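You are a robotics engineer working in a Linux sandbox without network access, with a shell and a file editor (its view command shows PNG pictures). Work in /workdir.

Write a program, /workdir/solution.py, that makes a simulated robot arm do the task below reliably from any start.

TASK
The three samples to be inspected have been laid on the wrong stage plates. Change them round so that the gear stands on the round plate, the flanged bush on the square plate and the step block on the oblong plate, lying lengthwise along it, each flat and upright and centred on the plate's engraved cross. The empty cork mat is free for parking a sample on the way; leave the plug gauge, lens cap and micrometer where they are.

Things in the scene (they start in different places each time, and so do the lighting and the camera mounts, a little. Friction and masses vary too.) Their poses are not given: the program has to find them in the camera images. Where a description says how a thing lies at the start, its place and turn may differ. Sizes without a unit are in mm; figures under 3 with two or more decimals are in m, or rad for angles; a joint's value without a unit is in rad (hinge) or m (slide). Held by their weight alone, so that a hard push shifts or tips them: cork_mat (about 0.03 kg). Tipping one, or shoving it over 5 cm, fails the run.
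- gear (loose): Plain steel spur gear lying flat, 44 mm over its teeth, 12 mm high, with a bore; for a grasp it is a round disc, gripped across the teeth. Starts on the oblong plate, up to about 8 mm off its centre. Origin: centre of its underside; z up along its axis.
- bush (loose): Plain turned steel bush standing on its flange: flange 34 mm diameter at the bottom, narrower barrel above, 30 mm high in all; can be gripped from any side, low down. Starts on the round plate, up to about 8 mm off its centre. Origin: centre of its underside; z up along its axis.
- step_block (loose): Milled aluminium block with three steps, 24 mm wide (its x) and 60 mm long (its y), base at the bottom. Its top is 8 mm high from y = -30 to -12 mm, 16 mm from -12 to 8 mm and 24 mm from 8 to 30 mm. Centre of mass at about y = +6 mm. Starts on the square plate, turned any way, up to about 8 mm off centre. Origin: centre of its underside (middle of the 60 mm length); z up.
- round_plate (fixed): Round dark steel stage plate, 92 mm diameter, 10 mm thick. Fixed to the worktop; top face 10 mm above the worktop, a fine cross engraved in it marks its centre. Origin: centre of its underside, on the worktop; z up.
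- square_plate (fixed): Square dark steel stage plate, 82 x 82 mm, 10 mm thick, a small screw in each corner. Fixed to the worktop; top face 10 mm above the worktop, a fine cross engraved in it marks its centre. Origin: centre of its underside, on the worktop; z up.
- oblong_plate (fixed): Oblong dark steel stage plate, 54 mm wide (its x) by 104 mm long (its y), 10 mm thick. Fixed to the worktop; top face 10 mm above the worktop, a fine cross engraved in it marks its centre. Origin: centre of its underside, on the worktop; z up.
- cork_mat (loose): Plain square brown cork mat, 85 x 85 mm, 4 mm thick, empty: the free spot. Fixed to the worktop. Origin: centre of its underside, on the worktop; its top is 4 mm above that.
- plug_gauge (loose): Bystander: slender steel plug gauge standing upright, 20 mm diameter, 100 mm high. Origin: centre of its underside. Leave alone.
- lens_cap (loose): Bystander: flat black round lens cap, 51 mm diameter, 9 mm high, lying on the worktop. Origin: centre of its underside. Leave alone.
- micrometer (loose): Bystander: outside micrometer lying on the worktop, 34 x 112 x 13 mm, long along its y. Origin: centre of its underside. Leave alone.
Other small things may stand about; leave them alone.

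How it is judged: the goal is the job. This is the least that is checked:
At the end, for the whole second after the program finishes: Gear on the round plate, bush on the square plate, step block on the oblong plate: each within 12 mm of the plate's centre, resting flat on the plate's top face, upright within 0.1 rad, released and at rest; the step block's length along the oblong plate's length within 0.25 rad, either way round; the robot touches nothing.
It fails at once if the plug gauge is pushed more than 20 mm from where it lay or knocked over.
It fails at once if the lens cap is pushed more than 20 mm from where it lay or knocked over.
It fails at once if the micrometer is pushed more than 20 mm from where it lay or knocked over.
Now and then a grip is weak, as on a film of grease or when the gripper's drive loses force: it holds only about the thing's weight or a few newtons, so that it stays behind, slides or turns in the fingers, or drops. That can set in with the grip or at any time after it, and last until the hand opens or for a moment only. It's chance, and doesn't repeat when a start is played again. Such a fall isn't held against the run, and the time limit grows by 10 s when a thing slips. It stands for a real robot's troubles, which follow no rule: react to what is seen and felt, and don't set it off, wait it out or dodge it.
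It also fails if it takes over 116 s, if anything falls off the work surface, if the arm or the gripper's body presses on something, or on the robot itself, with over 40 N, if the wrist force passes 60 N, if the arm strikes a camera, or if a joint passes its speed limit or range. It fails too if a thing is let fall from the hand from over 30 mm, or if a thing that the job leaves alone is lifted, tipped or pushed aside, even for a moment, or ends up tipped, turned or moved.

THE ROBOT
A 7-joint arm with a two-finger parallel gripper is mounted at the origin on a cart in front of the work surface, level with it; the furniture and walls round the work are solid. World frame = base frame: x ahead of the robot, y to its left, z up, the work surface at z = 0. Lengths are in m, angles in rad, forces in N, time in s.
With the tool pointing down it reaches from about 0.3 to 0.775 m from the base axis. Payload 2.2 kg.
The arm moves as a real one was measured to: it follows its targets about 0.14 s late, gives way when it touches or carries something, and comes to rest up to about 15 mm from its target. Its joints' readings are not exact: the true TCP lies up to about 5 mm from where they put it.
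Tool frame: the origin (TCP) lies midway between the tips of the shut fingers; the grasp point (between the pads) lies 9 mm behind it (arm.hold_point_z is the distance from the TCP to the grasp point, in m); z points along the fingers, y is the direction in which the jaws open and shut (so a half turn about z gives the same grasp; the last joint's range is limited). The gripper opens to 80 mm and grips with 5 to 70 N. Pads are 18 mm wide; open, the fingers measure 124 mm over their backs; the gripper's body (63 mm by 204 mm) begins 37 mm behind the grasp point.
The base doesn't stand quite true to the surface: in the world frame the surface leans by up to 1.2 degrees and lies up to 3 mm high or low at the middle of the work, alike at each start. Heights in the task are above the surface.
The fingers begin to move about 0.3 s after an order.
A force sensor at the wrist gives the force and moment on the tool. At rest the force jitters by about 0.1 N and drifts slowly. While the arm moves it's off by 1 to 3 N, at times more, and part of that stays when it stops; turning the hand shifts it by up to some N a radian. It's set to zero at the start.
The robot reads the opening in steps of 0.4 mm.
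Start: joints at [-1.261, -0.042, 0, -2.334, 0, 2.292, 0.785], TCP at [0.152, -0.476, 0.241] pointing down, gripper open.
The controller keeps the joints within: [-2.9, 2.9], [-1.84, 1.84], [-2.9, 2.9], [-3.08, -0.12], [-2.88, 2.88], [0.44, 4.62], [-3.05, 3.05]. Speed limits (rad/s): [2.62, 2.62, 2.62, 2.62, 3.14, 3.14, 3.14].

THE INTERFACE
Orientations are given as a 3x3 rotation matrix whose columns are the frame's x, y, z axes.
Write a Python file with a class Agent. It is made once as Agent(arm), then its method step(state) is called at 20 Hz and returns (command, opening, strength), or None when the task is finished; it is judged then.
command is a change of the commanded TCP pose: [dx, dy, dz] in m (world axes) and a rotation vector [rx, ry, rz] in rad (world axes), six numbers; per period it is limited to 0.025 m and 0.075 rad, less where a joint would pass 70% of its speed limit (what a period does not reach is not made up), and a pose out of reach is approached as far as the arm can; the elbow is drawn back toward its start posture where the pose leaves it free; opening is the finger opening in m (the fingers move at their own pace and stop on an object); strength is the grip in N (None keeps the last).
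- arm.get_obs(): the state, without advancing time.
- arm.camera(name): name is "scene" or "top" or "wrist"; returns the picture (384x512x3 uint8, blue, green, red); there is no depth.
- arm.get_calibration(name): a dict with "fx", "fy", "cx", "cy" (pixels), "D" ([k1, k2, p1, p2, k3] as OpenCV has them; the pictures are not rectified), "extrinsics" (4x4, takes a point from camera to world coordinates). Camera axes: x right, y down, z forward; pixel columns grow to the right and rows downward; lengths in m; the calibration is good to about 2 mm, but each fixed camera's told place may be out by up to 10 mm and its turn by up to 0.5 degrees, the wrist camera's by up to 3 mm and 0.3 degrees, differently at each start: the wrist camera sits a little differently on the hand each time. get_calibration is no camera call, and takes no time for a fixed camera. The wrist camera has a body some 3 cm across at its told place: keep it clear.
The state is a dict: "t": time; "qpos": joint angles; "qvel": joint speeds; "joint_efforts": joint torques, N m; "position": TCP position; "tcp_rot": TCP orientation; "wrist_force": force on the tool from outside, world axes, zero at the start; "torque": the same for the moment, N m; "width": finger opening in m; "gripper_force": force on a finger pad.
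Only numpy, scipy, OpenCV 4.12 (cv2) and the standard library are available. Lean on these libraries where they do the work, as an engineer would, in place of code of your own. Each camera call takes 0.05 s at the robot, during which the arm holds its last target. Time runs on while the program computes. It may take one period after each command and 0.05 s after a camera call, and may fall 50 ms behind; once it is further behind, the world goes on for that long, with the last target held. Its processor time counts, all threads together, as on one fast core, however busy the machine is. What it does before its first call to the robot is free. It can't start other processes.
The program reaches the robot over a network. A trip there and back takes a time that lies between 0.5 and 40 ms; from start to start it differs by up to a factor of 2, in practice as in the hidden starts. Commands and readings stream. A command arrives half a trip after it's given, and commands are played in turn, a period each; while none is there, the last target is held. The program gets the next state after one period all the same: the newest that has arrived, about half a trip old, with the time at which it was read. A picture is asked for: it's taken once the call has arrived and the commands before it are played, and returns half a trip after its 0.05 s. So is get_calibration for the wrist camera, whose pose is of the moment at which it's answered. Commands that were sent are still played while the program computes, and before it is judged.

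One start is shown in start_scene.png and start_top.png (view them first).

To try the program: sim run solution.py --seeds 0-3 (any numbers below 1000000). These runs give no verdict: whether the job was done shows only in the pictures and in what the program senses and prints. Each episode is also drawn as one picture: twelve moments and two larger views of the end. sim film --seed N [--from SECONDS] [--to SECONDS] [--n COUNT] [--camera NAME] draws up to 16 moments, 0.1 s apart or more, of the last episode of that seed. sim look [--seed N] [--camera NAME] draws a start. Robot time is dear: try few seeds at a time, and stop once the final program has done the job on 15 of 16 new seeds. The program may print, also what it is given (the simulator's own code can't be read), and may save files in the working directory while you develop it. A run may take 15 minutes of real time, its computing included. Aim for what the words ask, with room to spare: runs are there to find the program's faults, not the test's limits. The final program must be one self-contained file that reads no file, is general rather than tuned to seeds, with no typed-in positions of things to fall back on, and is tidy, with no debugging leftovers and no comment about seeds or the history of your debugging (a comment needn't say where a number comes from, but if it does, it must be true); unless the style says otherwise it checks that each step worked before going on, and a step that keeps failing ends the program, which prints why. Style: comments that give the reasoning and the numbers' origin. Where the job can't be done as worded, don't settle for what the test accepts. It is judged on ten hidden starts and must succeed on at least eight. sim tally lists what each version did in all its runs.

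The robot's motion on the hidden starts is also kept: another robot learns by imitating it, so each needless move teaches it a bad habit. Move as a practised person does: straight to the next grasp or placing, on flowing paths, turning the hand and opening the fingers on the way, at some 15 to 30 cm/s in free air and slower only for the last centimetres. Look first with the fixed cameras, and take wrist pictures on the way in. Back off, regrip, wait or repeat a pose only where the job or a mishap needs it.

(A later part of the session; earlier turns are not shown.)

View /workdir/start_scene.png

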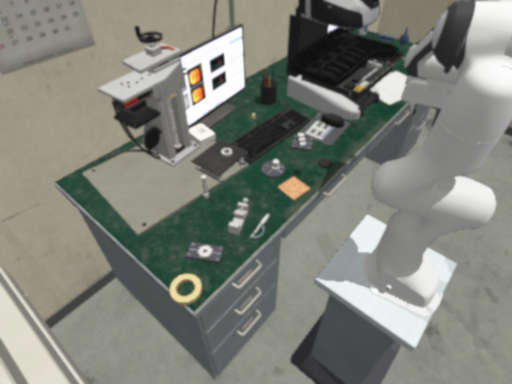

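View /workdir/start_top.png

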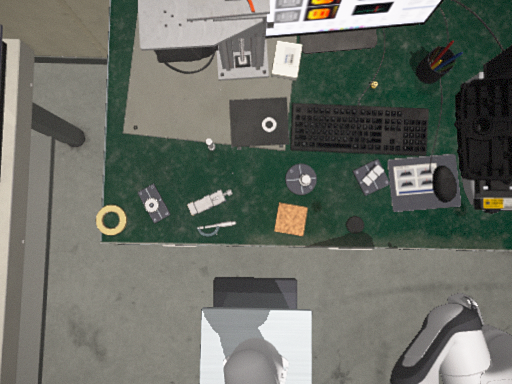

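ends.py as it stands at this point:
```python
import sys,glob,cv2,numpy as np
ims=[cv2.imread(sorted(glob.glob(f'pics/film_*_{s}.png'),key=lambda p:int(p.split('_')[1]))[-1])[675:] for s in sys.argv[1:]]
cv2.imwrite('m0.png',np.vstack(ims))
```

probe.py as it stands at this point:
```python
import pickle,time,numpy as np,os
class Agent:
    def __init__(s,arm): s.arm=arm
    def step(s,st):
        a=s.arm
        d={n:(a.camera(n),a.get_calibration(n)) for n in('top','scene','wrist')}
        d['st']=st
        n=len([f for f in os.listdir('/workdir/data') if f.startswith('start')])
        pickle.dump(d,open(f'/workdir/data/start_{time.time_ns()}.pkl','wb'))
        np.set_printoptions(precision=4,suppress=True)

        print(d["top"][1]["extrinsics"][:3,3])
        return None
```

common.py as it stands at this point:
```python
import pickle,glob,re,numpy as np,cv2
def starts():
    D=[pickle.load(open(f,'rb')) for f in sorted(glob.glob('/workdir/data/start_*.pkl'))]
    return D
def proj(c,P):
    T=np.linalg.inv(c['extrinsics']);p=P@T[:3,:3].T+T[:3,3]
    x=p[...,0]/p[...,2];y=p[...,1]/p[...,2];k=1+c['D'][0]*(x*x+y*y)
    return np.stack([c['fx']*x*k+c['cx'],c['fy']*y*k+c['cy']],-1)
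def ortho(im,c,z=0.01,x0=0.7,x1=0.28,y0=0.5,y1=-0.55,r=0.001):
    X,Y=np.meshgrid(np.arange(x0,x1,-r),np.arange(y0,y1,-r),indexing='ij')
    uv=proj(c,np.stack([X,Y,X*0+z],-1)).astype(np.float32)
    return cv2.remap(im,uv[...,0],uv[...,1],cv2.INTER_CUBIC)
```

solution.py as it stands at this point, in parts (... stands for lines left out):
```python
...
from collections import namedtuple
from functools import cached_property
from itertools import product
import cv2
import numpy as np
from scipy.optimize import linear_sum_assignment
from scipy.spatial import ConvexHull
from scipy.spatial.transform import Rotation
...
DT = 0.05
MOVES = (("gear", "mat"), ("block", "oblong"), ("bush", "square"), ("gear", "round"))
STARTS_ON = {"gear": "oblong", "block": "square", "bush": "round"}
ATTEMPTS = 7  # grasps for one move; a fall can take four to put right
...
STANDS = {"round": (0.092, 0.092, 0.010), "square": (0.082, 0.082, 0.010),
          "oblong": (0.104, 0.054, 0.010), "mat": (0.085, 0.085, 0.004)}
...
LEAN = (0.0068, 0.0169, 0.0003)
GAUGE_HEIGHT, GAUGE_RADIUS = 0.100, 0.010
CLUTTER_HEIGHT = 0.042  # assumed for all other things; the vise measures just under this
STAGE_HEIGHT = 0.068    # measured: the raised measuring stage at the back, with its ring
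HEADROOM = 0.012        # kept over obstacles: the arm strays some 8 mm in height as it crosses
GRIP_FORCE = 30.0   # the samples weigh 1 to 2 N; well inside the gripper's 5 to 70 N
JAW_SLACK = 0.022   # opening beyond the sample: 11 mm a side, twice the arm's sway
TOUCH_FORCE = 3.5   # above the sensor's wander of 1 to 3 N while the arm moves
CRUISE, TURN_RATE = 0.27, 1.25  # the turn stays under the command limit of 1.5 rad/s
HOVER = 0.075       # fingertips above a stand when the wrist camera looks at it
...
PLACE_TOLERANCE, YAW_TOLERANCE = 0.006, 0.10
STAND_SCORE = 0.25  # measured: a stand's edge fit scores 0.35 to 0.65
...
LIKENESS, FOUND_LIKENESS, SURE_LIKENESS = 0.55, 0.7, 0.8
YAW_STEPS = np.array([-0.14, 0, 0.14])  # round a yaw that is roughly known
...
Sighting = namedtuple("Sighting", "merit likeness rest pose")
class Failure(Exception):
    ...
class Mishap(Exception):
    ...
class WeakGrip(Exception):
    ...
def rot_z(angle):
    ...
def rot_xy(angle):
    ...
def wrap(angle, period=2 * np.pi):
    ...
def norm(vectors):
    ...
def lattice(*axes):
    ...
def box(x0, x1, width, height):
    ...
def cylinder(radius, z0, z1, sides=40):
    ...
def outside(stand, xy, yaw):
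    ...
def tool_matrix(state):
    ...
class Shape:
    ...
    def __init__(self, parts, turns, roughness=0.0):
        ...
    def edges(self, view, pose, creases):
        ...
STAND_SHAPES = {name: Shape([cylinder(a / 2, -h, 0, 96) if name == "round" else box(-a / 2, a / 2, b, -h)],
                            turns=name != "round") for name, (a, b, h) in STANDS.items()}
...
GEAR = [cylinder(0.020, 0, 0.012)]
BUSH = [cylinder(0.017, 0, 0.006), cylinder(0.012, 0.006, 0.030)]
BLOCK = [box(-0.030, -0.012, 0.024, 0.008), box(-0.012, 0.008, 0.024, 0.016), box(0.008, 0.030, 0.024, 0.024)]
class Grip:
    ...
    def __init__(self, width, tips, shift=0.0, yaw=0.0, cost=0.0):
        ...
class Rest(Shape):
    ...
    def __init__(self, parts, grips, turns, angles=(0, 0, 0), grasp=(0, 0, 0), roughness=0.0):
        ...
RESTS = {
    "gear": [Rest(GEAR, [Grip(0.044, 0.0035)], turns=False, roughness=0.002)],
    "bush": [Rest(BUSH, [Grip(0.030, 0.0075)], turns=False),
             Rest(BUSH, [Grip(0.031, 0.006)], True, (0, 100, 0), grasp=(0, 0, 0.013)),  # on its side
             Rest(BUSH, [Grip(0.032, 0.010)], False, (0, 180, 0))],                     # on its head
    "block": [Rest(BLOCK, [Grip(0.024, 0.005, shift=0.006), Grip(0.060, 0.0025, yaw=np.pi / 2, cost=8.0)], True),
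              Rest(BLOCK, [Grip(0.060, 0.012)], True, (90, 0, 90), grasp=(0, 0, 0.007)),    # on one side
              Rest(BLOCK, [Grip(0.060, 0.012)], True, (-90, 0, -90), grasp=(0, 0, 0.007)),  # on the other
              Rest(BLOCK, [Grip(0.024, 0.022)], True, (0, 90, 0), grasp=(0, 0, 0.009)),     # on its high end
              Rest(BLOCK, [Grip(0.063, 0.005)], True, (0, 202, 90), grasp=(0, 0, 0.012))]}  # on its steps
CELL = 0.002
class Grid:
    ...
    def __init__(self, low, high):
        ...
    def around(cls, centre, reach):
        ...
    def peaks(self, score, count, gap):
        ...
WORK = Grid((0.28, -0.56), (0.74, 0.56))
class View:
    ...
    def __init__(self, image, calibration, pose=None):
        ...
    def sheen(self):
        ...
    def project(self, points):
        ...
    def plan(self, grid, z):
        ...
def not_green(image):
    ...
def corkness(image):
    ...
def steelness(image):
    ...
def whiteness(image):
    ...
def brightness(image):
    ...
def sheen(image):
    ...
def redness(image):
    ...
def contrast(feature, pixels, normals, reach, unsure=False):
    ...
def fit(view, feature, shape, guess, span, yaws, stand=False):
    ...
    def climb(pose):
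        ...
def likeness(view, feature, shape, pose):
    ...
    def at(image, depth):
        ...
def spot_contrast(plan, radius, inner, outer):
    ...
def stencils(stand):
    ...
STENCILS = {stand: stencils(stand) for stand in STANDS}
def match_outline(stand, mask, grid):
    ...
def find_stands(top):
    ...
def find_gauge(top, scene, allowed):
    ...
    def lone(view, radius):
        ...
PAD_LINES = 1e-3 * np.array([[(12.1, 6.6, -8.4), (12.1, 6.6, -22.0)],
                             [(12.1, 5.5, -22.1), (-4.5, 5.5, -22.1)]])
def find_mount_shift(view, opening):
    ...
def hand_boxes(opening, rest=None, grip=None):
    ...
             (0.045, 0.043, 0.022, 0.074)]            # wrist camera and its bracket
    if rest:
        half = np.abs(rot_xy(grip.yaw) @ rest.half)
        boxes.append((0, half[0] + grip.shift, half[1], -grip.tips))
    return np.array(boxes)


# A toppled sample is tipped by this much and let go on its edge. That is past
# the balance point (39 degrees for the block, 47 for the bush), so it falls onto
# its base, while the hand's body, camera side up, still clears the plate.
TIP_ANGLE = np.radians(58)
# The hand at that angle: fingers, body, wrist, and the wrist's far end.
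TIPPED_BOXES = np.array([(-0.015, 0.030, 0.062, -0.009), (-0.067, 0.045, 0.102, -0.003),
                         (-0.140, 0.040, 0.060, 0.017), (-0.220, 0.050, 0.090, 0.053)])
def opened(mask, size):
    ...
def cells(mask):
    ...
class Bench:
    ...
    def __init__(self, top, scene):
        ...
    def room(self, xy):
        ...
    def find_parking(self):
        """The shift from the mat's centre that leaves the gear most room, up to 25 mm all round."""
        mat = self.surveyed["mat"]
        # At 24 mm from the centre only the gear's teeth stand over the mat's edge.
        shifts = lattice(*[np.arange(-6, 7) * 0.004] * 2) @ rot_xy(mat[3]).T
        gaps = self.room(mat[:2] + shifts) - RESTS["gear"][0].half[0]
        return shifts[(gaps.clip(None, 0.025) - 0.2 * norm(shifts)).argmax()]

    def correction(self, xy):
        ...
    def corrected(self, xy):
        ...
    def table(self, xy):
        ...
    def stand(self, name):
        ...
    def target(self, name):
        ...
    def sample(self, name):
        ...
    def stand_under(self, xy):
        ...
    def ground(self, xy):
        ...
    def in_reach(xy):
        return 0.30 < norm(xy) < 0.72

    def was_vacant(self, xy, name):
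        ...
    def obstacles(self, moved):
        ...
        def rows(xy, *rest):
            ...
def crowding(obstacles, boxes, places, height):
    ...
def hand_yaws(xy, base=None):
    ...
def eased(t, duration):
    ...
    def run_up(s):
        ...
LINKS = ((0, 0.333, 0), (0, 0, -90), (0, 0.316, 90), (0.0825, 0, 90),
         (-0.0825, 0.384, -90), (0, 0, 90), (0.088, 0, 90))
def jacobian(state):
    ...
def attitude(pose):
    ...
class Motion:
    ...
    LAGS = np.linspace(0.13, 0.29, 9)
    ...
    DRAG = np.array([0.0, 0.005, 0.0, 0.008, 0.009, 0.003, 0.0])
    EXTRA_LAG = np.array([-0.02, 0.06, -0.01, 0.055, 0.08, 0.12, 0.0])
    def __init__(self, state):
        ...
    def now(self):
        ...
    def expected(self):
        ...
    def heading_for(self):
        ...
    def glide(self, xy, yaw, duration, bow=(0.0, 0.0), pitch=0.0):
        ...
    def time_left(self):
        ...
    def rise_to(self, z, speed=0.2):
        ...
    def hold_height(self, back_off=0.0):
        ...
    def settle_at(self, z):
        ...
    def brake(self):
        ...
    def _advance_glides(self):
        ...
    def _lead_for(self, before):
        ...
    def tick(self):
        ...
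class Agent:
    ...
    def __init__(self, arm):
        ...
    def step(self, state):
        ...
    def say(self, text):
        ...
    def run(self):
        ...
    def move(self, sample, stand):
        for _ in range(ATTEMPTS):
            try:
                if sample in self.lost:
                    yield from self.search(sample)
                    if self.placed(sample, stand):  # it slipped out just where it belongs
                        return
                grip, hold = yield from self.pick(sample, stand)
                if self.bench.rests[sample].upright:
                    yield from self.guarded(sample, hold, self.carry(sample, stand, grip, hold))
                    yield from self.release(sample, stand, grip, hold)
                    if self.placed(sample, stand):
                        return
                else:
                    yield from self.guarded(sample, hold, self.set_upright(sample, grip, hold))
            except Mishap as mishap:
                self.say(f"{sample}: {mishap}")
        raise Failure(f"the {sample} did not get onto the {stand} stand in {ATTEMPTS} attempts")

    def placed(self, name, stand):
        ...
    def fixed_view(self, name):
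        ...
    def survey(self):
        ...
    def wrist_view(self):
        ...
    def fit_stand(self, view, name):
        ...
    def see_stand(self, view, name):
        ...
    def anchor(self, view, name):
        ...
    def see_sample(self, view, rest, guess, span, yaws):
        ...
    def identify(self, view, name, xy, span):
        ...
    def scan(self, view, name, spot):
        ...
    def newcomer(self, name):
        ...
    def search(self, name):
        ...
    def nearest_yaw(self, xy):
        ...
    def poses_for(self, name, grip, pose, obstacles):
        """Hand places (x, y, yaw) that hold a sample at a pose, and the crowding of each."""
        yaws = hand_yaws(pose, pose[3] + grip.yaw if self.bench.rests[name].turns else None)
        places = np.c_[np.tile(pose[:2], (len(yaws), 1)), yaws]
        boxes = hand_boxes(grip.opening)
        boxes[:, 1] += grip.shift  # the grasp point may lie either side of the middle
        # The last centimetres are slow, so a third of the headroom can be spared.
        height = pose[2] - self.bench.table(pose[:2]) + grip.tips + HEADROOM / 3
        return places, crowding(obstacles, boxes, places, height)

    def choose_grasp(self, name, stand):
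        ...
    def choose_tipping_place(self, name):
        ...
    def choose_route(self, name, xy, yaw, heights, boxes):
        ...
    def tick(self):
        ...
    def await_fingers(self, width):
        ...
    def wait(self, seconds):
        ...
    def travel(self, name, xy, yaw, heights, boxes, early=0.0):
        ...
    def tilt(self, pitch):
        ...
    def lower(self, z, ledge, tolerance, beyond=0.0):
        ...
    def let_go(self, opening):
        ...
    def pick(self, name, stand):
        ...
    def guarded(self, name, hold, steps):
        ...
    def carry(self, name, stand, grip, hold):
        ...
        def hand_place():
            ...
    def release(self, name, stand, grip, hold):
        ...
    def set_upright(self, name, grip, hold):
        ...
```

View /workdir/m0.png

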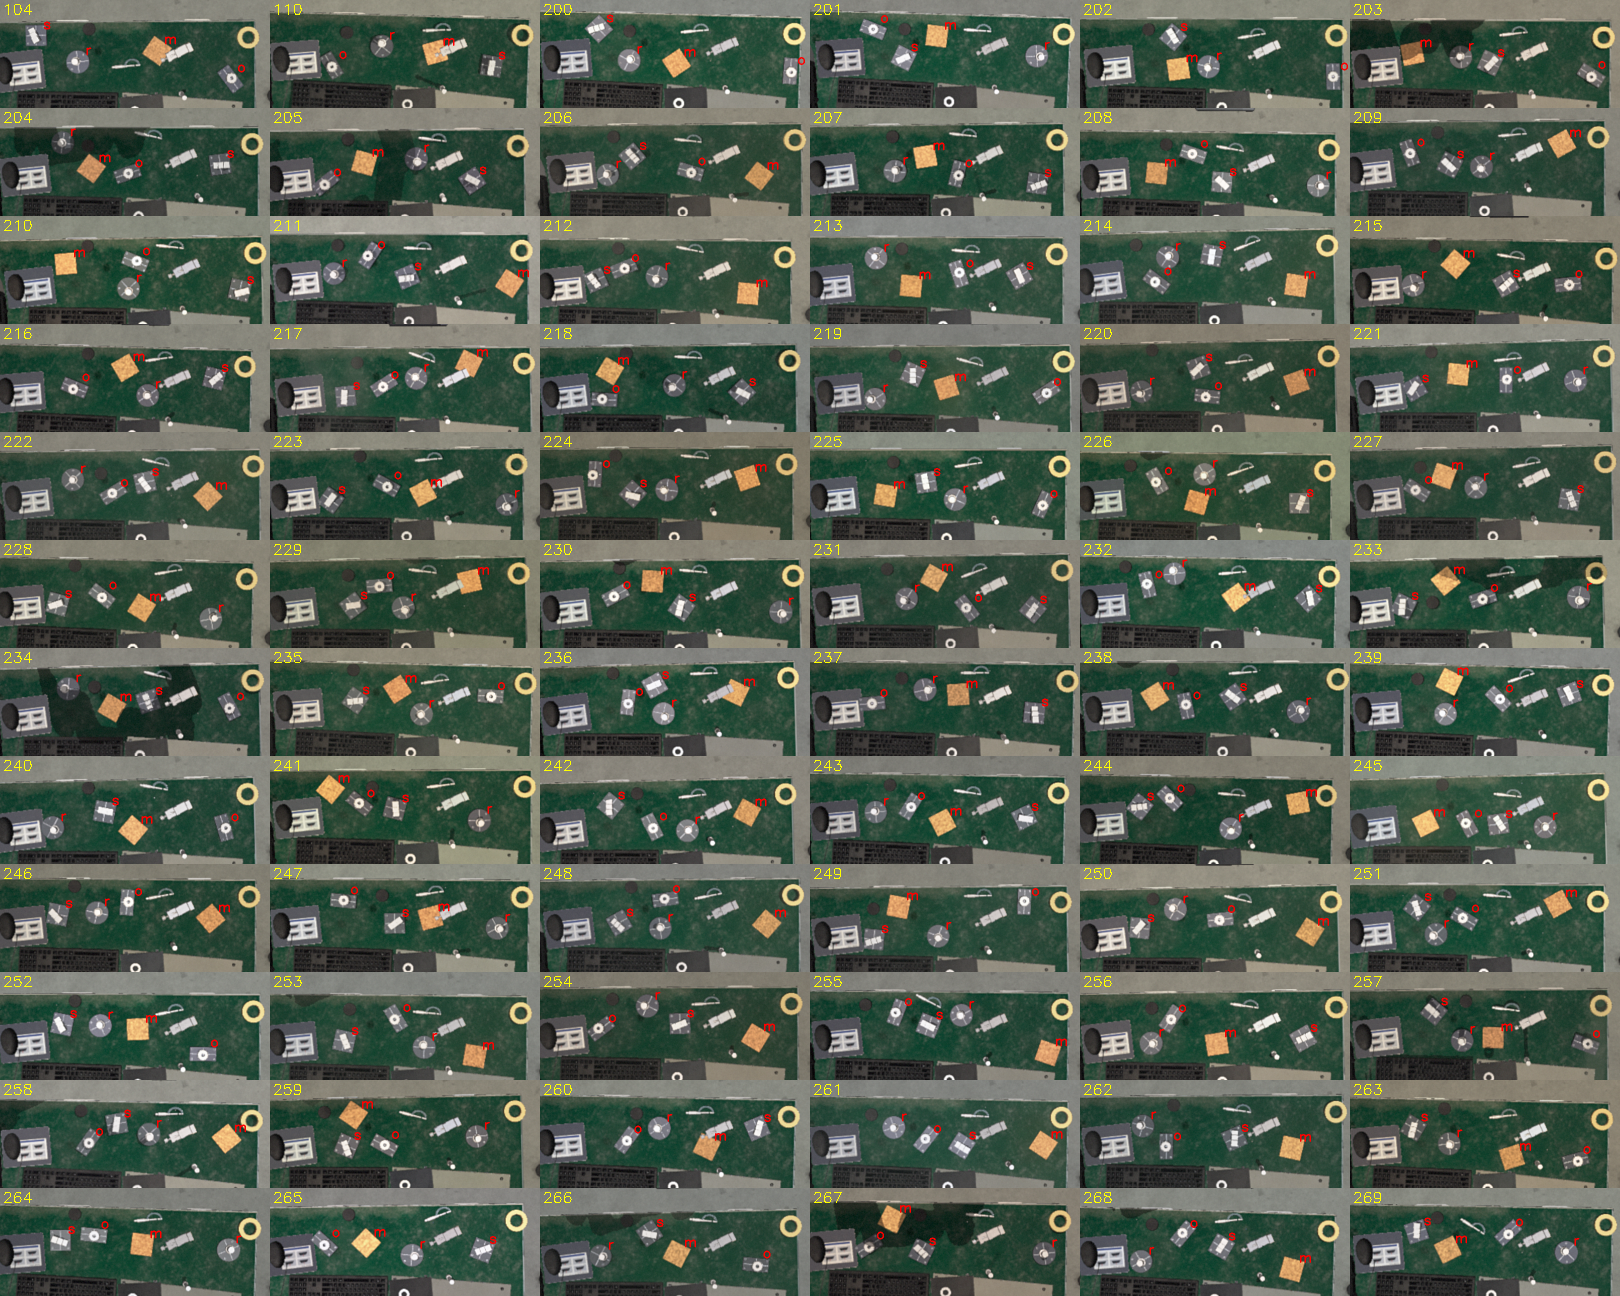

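```bash
cd /workdir && for s in 202 249 234; do sim run solution.py --seeds $s; done; python3 ends.py 202 249 234; sim tally | tail -1
```

View /workdir/m0.png

```text
seed 202: ran (37.08 s, 0.27 s of it while the program computed)
  peaks (forces smoothed over 0.04 s; joint_speed as a share of its limit): {'wrist_N': 10.41, 'joint_speed': 0.43}
  printed:
     12.2 s  gear is 40 mm inside the edge of the mat
     21.6 s  block is 2.0 mm from the centre of the oblong plate, 0.009 rad askew
     29.3 s  bush is 2.6 mm from the centre of the square plate
     35.2 s  gear is 1.8 mm from the centre of the round plate
     35.7 s  done: all three samples checked on their plates
seed 202 drawn, picture: /workdir/pics/film_72_202.png
1 run
seed 249: ran (35.22 s, 0.25 s of it while the program computed)
  peaks (forces smoothed over 0.04 s; joint_speed as a share of its limit): {'wrist_N': 10.03, 'joint_speed': 0.63}
  printed:
     10.8 s  gear is 39 mm inside the edge of the mat
     19.4 s  block is 2.4 mm from the centre of the oblong plate, 0.008 rad askew
     27.1 s  bush is 1.4 mm from the centre of the square plate
     33.4 s  gear is 2.1 mm from the centre of the round plate
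     33.9 s  done: all three samples checked on their plates
seed 249 drawn, picture: /workdir/pics/film_73_249.png
1 run
seed 234: ran (36.62 s, 0.25 s of it while the program computed)
  peaks (forces smoothed over 0.04 s; joint_speed as a share of its limit): {'wrist_N': 11.9, 'joint_speed': 0.38}
  printed:
     11.3 s  gear is 41 mm inside the edge of the mat
     19.2 s  block is 2.8 mm from the centre of the oblong plate, 0.016 rad askew
     28.1 s  bush is 1.8 mm from the centre of the square plate
     34.8 s  gear is 1.9 mm from the centre of the round plate
     35.3 s  done: all three samples checked on their plates
seed 234 drawn, picture: /workdir/pics/film_74_234.png
1 run
version 16, solution.py as it stands: 3 runs, on seeds 202,234,249; peak wrist force 12 N, highest fall 0 mm, largest shift of a thing to be left alone 4 mm
```

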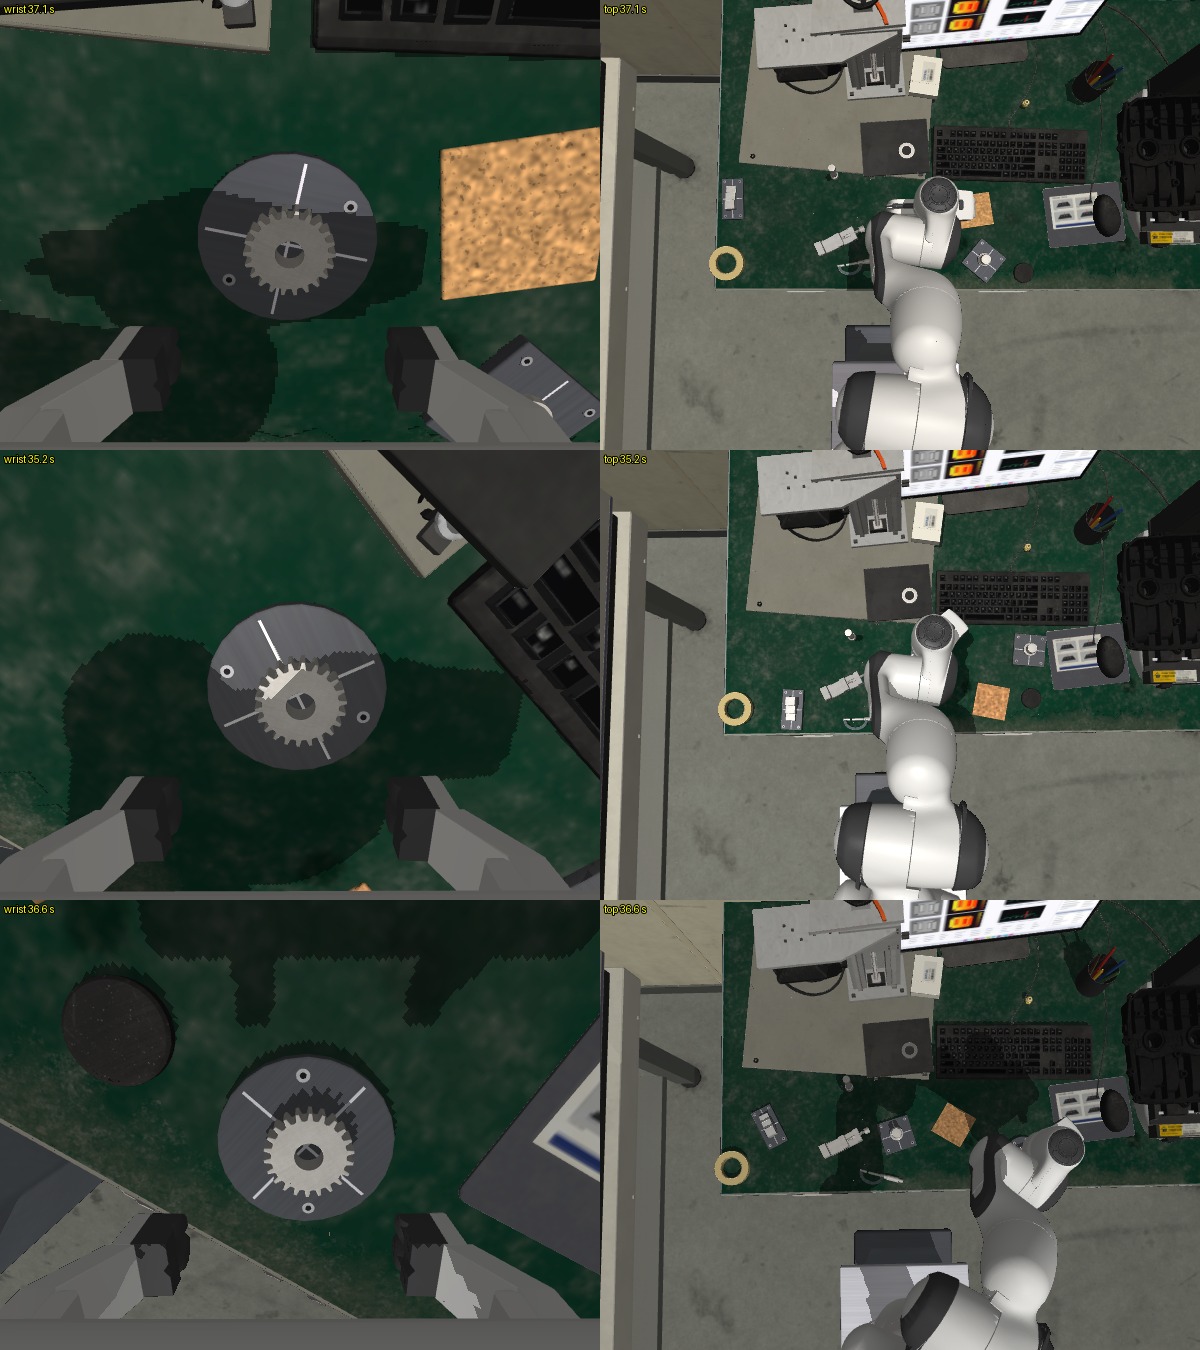

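```bash
cd /workdir && sim run probe.py --seeds 234 >/dev/null; python3 - <<'EOF'
from common import starts
from solution import *
import solution
D=starts(); np.set_printoptions(precision=3,suppress=True)
op=Grid.peaks
def pk(s,score,count,gap):
    r=op(s,score,count,gap)
    if count==3: print([(p.round(3).tolist(),round(v)) for p,v in r])
    return r
Grid.peaks=pk
for d in D[-6:]:
    b=Bench(View(*d['top']),View(*d['scene']))
top=View(*d['top']); im=d['top'][0].copy()
for g in b.gauge: cv2.circle(im,tuple(top.project(np.r_[g,.1]).round().astype(int)),8,(0,0,255),1)
cv2.imwrite('m0.png',cv2.resize(np.hstack([im,d['scene'][0]]),None,fx=1.5,fy=1.5))
EOF
```

View /workdir/m0.png

```text
[([0.604, 0.16], 51), ([0.4, -0.018], 23), ([0.48, 0.07], 17)]
[([0.616, 0.186], 93), ([0.424, -0.238], 44), ([0.342, 0.26], 23)]
[([0.592, 0.164], 78), ([0.486, 0.088], 36), ([0.384, 0.216], 20)]
[([0.586, 0.172], 88), ([0.44, -0.144], 32), ([0.572, 0.2], 24)]
[([0.63, 0.166], 54), ([0.582, 0.016], 15), ([0.576, 0.198], 13)]
[([0.602, 0.12], 85), ([0.406, 0.24], 14), ([0.434, 0.176], 14)]
```

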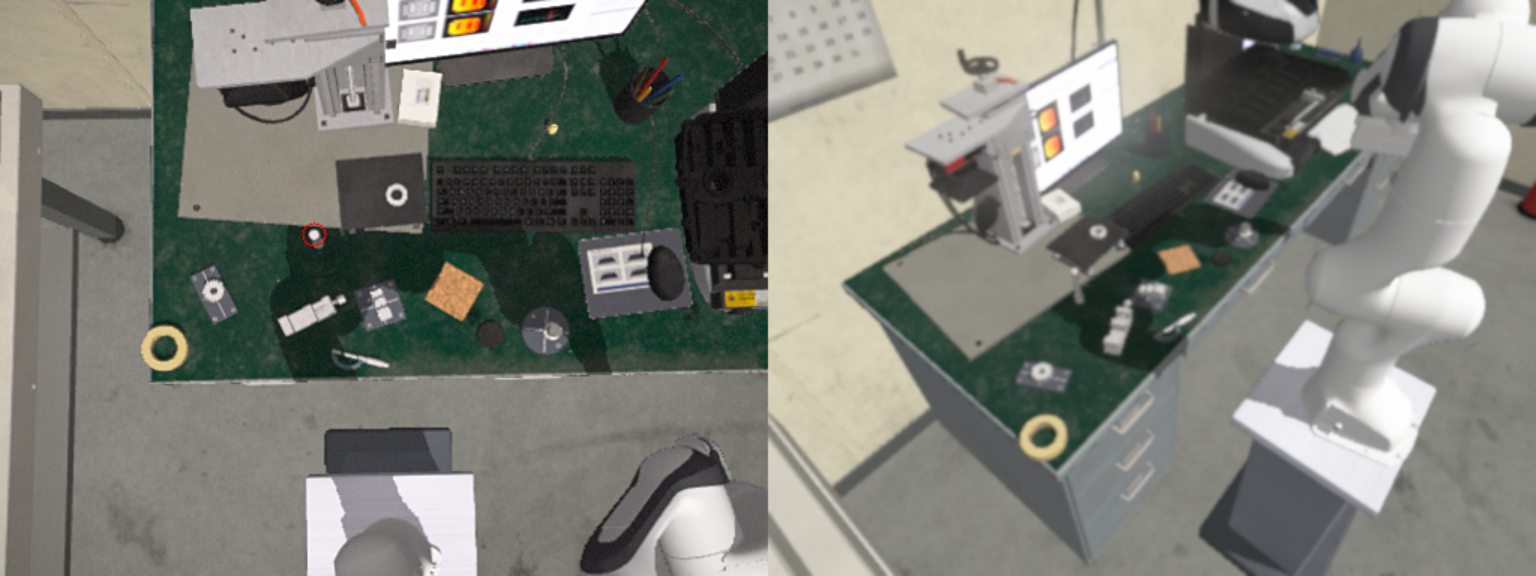

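```bash
cd /workdir && cat > ed13.py <<'EOF'
exec(open('edlib.py').read())
rep("return 0.30 < norm(xy) < 0.72","return 0.30 < norm(xy) < 0.76  # the stated reach, less the arm's 15 mm of error")
rep("# A toppled sample is tipped by this much","# A toppled sample is tipped by this much") 
rep('''            # It slipped''','''''',0)
rep("if self.placed(sample, stand):  # it slipped out just where it belongs","if self.placed(sample, stand):  # it may have slipped out just where it belongs")
rep('''"""The shift from the mat's centre that leaves the gear most room, up to 25 mm all round."""''','''"""A small shift from the mat's centre that leaves 25 mm round the gear, or as much as can be."""''')
rep("# The last centimetres are slow, so a third","# The last centimetres are slow, so a third")
save()
EOF
python3 ed13.py; awk 'length>115{print FNR": "length}' solution.py; sed -n '/^class Bench/,/def correction/p;/    def move/,/# Looking/p' solution.py; sim run solution.py --seeds 300-303; python3 ends.py 300 301 302 303
```

View /workdir/m0.png

```text
class Bench:
    """What is known of where things are."""

    def __init__(self, top, scene):
        self.surveyed = find_stands(top)
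        self.seen = {}    # stands as the wrist camera last saw them
        self.poses = {}   # samples that have been seen from close by, or handled
        self.rests = {name: rests[0] for name, rests in RESTS.items()}
        self.offsets = {}  # where the samples lay on their plates in the top picture
        feature = brightness(top.image)
        for sample, stand in STARTS_ON.items():
            shape, under = self.rests[sample], self.surveyed[stand]
            # Which end of the block is high does not show from this far.
            yaws = np.arange(0, np.pi, 0.15) if shape.turns else [0]
            _, pose = fit(top, feature, shape, under, 0.012, yaws)
            self.offsets[sample] = np.r_[pose[:3] - under[:3], pose[3]]

        plan = top.plan(WORK, 0.02)
        off = {name: outside(name, WORK.xy - pose[:2], pose[3]) > 0.006 for name, pose in self.surveyed.items()}
        off_plates = off["round"] & off["square"] & off["oblong"]
        off_stands = off_plates & off["mat"]
        self.gauge = find_gauge(top, scene, off_stands)
        self.clutter = cells(opened((not_green(plan) > 0.8) & off_stands, 3))
        # Most clutter is flat. What is bare metal and 16 mm or more across, like the
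        # vise, is not; nor is any metal over the mat, which the vise can overhang.
        metal = (steelness(plan) > 0.8) & off_plates
        self.bulky = cells(opened(metal & (whiteness(plan) > 165), 8) | opened(metal & ~off["mat"], 4))
        self.parking = self.find_parking()
        # The measuring stage is a dark slab behind the plates. Measured grey levels:
        # stage 60 to 80, the low keyboard beside it under 46, its flat base over 120.
        raised = top.plan(WORK, STAGE_HEIGHT)
        grey = cv2.medianBlur(whiteness(raised).astype(np.uint8), 7)
        behind = WORK.xy[..., 0] > max(pose[0] for pose in self.surveyed.values()) + 0.03
        slab = opened((not_green(raised) > 0.8) & (grey > 52) & (grey < 105) & behind & off_stands, 7)
        # It reaches the far edge of the survey, unlike the flat mouse pad of the same grey.
        labels = cv2.connectedComponents(slab)[1]
        self.stage = cells(np.isin(labels, labels[-1][labels[-1] > 0]))
        # How bright the scene is without the samples, for spotting one that was dropped.
        shine = whiteness(plan) * steelness(plan)
        self.backdrop = np.where(off_plates, shine, shine.clip(0, 100))

    def room(self, xy):
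        """Distance from points in the top camera's frame to the nearest bulky thing."""
        return norm(xy[..., None, :] - self.bulky).min(-1, initial=1.0)

    def find_parking(self):
        """A small shift from the mat's centre that leaves 25 mm round the gear, or as much as can be."""
        mat = self.surveyed["mat"]
        # At 24 mm from the centre only the gear's teeth stand over the mat's edge.
        shifts = lattice(*[np.arange(-6, 7) * 0.004] * 2) @ rot_xy(mat[3]).T
        gaps = self.room(mat[:2] + shifts) - RESTS["gear"][0].half[0]
        return shifts[(gaps.clip(None, 0.025) - 0.2 * norm(shifts)).argmax()]

    def correction(self, xy):
    def move(self, sample, stand):
        for _ in range(ATTEMPTS):
            try:
                if sample in self.lost:
                    yield from self.search(sample)
                    if self.placed(sample, stand):  # it may have slipped out just where it belongs
                        return
                grip, hold = yield from self.pick(sample, stand)
                if self.bench.rests[sample].upright:
                    yield from self.guarded(sample, hold, self.carry(sample, stand, grip, hold))
                    yield from self.release(sample, stand, grip, hold)
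                    if self.placed(sample, stand):
                        return
                else:
                    yield from self.guarded(sample, hold, self.set_upright(sample, grip, hold))
            except Mishap as mishap:
                self.say(f"{sample}: {mishap}")
        raise Failure(f"the {sample} did not get onto the {stand} stand in {ATTEMPTS} attempts")

    def placed(self, name, stand):
        """Whether a sample, as last seen, stands well enough on a stand."""
        rest, pose, target = self.bench.rests[name], self.bench.sample(name), self.bench.stand(stand)
        if not rest.upright or self.bench.stand_under(pose[:2]) != stand:
            return False
        if stand == "mat":  # a parked sample need only lie safely, its centre well inside the edge
            inside = -outside(stand, (pose - target)[:2], target[3])
            self.say(f"{name} is {1e3 * inside:.0f} mm inside the edge of the mat")
            return inside > 0.008
        miss, skew = norm((pose - target)[:2]), abs(wrap(pose[3] - target[3], np.pi)) * rest.turns
        self.say(f"{name} is {1e3 * miss:.1f} mm from the centre of the {stand} plate"
                 + (f", {skew:.3f} rad askew" if rest.turns else ""))
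        return miss < PLACE_TOLERANCE and skew < YAW_TOLERANCE

    # Looking
seed 300: ran (34.98 s, 0.25 s of it while the program computed)
  peaks (forces smoothed over 0.04 s; joint_speed as a share of its limit): {'wrist_N': 11.06, 'joint_speed': 0.42}
  printed:
     10.9 s  gear is 41 mm inside the edge of the mat
     18.7 s  block is 2.2 mm from the centre of the oblong plate, 0.004 rad askew
     26.9 s  bush is 1.9 mm from the centre of the square plate
     33.2 s  gear is 1.5 mm from the centre of the round plate
     33.7 s  done: all three samples checked on their plates
seed 301: ran (37.58 s, 0.27 s of it while the program computed)
  peaks (forces smoothed over 0.04 s; joint_speed as a share of its limit): {'wrist_N': 10.22, 'joint_speed': 0.34}
  printed:
     11.0 s  gear is 41 mm inside the edge of the mat
     19.6 s  block is 2.0 mm from the centre of the oblong plate, 0.005 rad askew
     28.0 s  bush is 2.8 mm from the centre of the square plate
     35.7 s  gear is 1.1 mm from the centre of the round plate
     36.2 s  done: all three samples checked on their plates
seed 302: ran (35.29 s, 0.49 s of it while the program computed)
  peaks (forces smoothed over 0.04 s; joint_speed as a share of its limit): {'wrist_N': 11.81, 'joint_speed': 0.39}
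  printed:
      9.8 s  gear is 40 mm inside the edge of the mat
     17.7 s  block is 2.3 mm from the centre of the oblong plate, 0.014 rad askew
     24.8 s  bush is 1.9 mm from the centre of the square plate
     33.5 s  gear is 3.2 mm from the centre of the round plate
     34.0 s  done: all three samples checked on their plates
seed 303: ran (37.13 s, 0.26 s of it while the program computed)
  peaks (forces smoothed over 0.04 s; joint_speed as a share of its limit): {'wrist_N': 9.09, 'joint_speed': 0.31}
  printed:
     10.0 s  gear is 41 mm inside the edge of the mat
     18.3 s  block is 1.6 mm from the centre of the oblong plate, 0.009 rad askew
     25.3 s  bush is 1.5 mm from the centre of the square plate
     35.3 s  gear is 1.8 mm from the centre of the round plate
     35.8 s  done: all three samples checked on their plates
seed 300 drawn, picture: /workdir/pics/film_79_300.png
seed 301 drawn, picture: /workdir/pics/film_79_301.png
seed 302 drawn, picture: /workdir/pics/film_79_302.png
seed 303 drawn, picture: /workdir/pics/film_79_303.png
4 run
```

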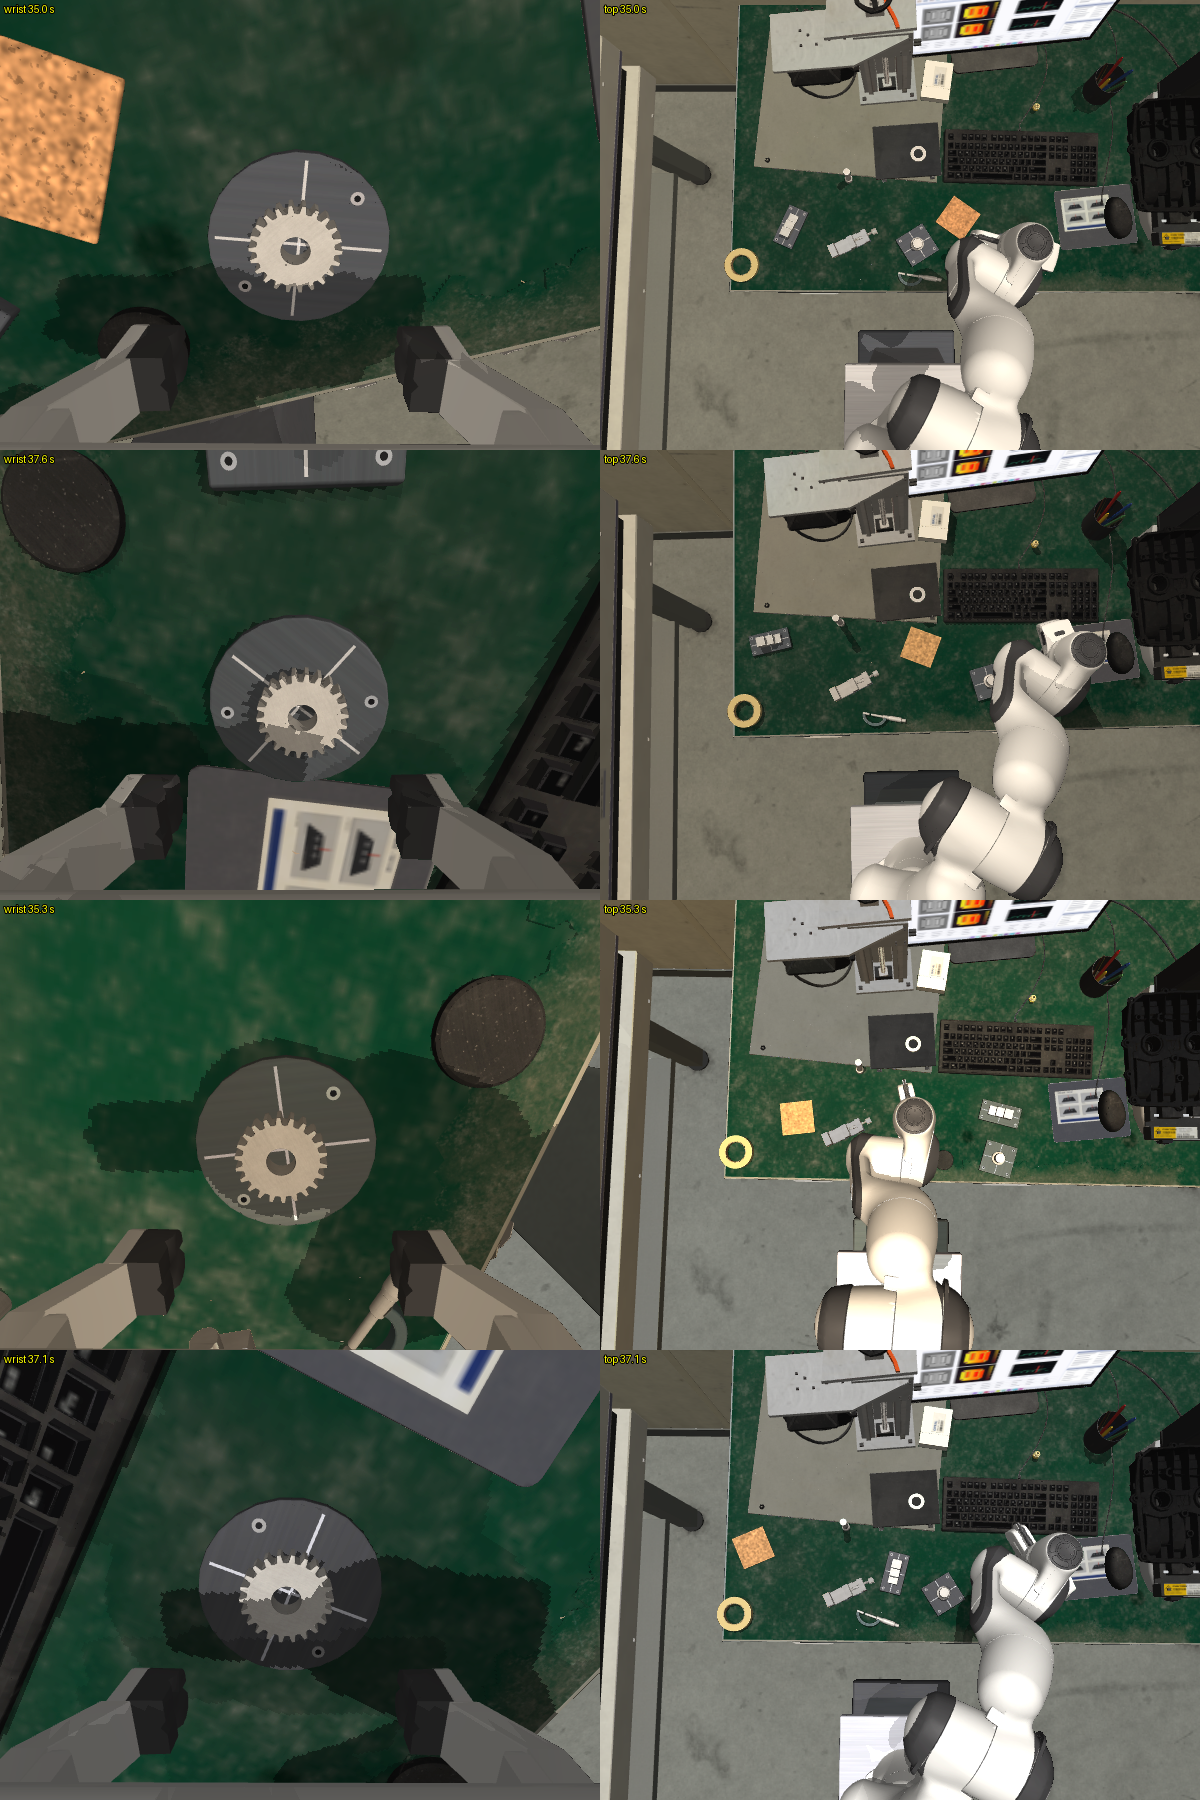

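```bash
cd /workdir && sim run solution.py --seeds 304-307; python3 ends.py 304 305 306 307; sim tally | tail -1
```

View /workdir/m0.png

```text
seed 304: ran (36.88 s, 0.26 s of it while the program computed)
  peaks (forces smoothed over 0.04 s; joint_speed as a share of its limit): {'wrist_N': 10.0, 'joint_speed': 0.48}
  printed:
      7.5 s  gear is 41 mm inside the edge of the mat
     17.8 s  block is 2.0 mm from the centre of the oblong plate, 0.011 rad askew
     25.7 s  bush is 3.0 mm from the centre of the square plate
     35.0 s  gear is 2.8 mm from the centre of the round plate
     35.5 s  done: all three samples checked on their plates
seed 305: ran (34.45 s, 0.26 s of it while the program computed)
  peaks (forces smoothed over 0.04 s; joint_speed as a share of its limit): {'wrist_N': 8.36, 'joint_speed': 0.4}
  printed:
      7.7 s  gear is 40 mm inside the edge of the mat
     14.7 s  block is 2.3 mm from the centre of the oblong plate, 0.006 rad askew
     23.7 s  bush is 0.8 mm from the centre of the square plate
     32.6 s  gear is 1.8 mm from the centre of the round plate
     33.1 s  done: all three samples checked on their plates
seed 306: ran (35.72 s, 0.27 s of it while the program computed)
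  peaks (forces smoothed over 0.04 s; joint_speed as a share of its limit): {'wrist_N': 11.33, 'joint_speed': 0.5}
  printed:
      9.2 s  gear is 39 mm inside the edge of the mat
     17.3 s  block is 1.5 mm from the centre of the oblong plate, 0.011 rad askew
     24.0 s  bush is 3.0 mm from the centre of the square plate
     33.9 s  gear is 2.3 mm from the centre of the round plate
     34.4 s  done: all three samples checked on their plates
seed 307: ran (35.65 s, 0.28 s of it while the program computed)
  peaks (forces smoothed over 0.04 s; joint_speed as a share of its limit): {'wrist_N': 9.99, 'joint_speed': 0.36}
  printed:
      8.7 s  gear is 39 mm inside the edge of the mat
     15.4 s  block is 3.0 mm from the centre of the oblong plate, 0.011 rad askew
     25.4 s  bush is 2.1 mm from the centre of the square plate
     33.8 s  gear is 1.6 mm from the centre of the round plate
     34.3 s  done: all three samples checked on their plates
seed 304 drawn, picture: /workdir/pics/film_83_304.png
seed 305 drawn, picture: /workdir/pics/film_83_305.png
seed 306 drawn, picture: /workdir/pics/film_83_306.png
seed 307 drawn, picture: /workdir/pics/film_83_307.png
4 run
version 17, solution.py as it stands: 8 runs, on seeds 300-307; peak wrist force 12 N, highest fall 0 mm, largest shift of a thing to be left alone 4 mm
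```

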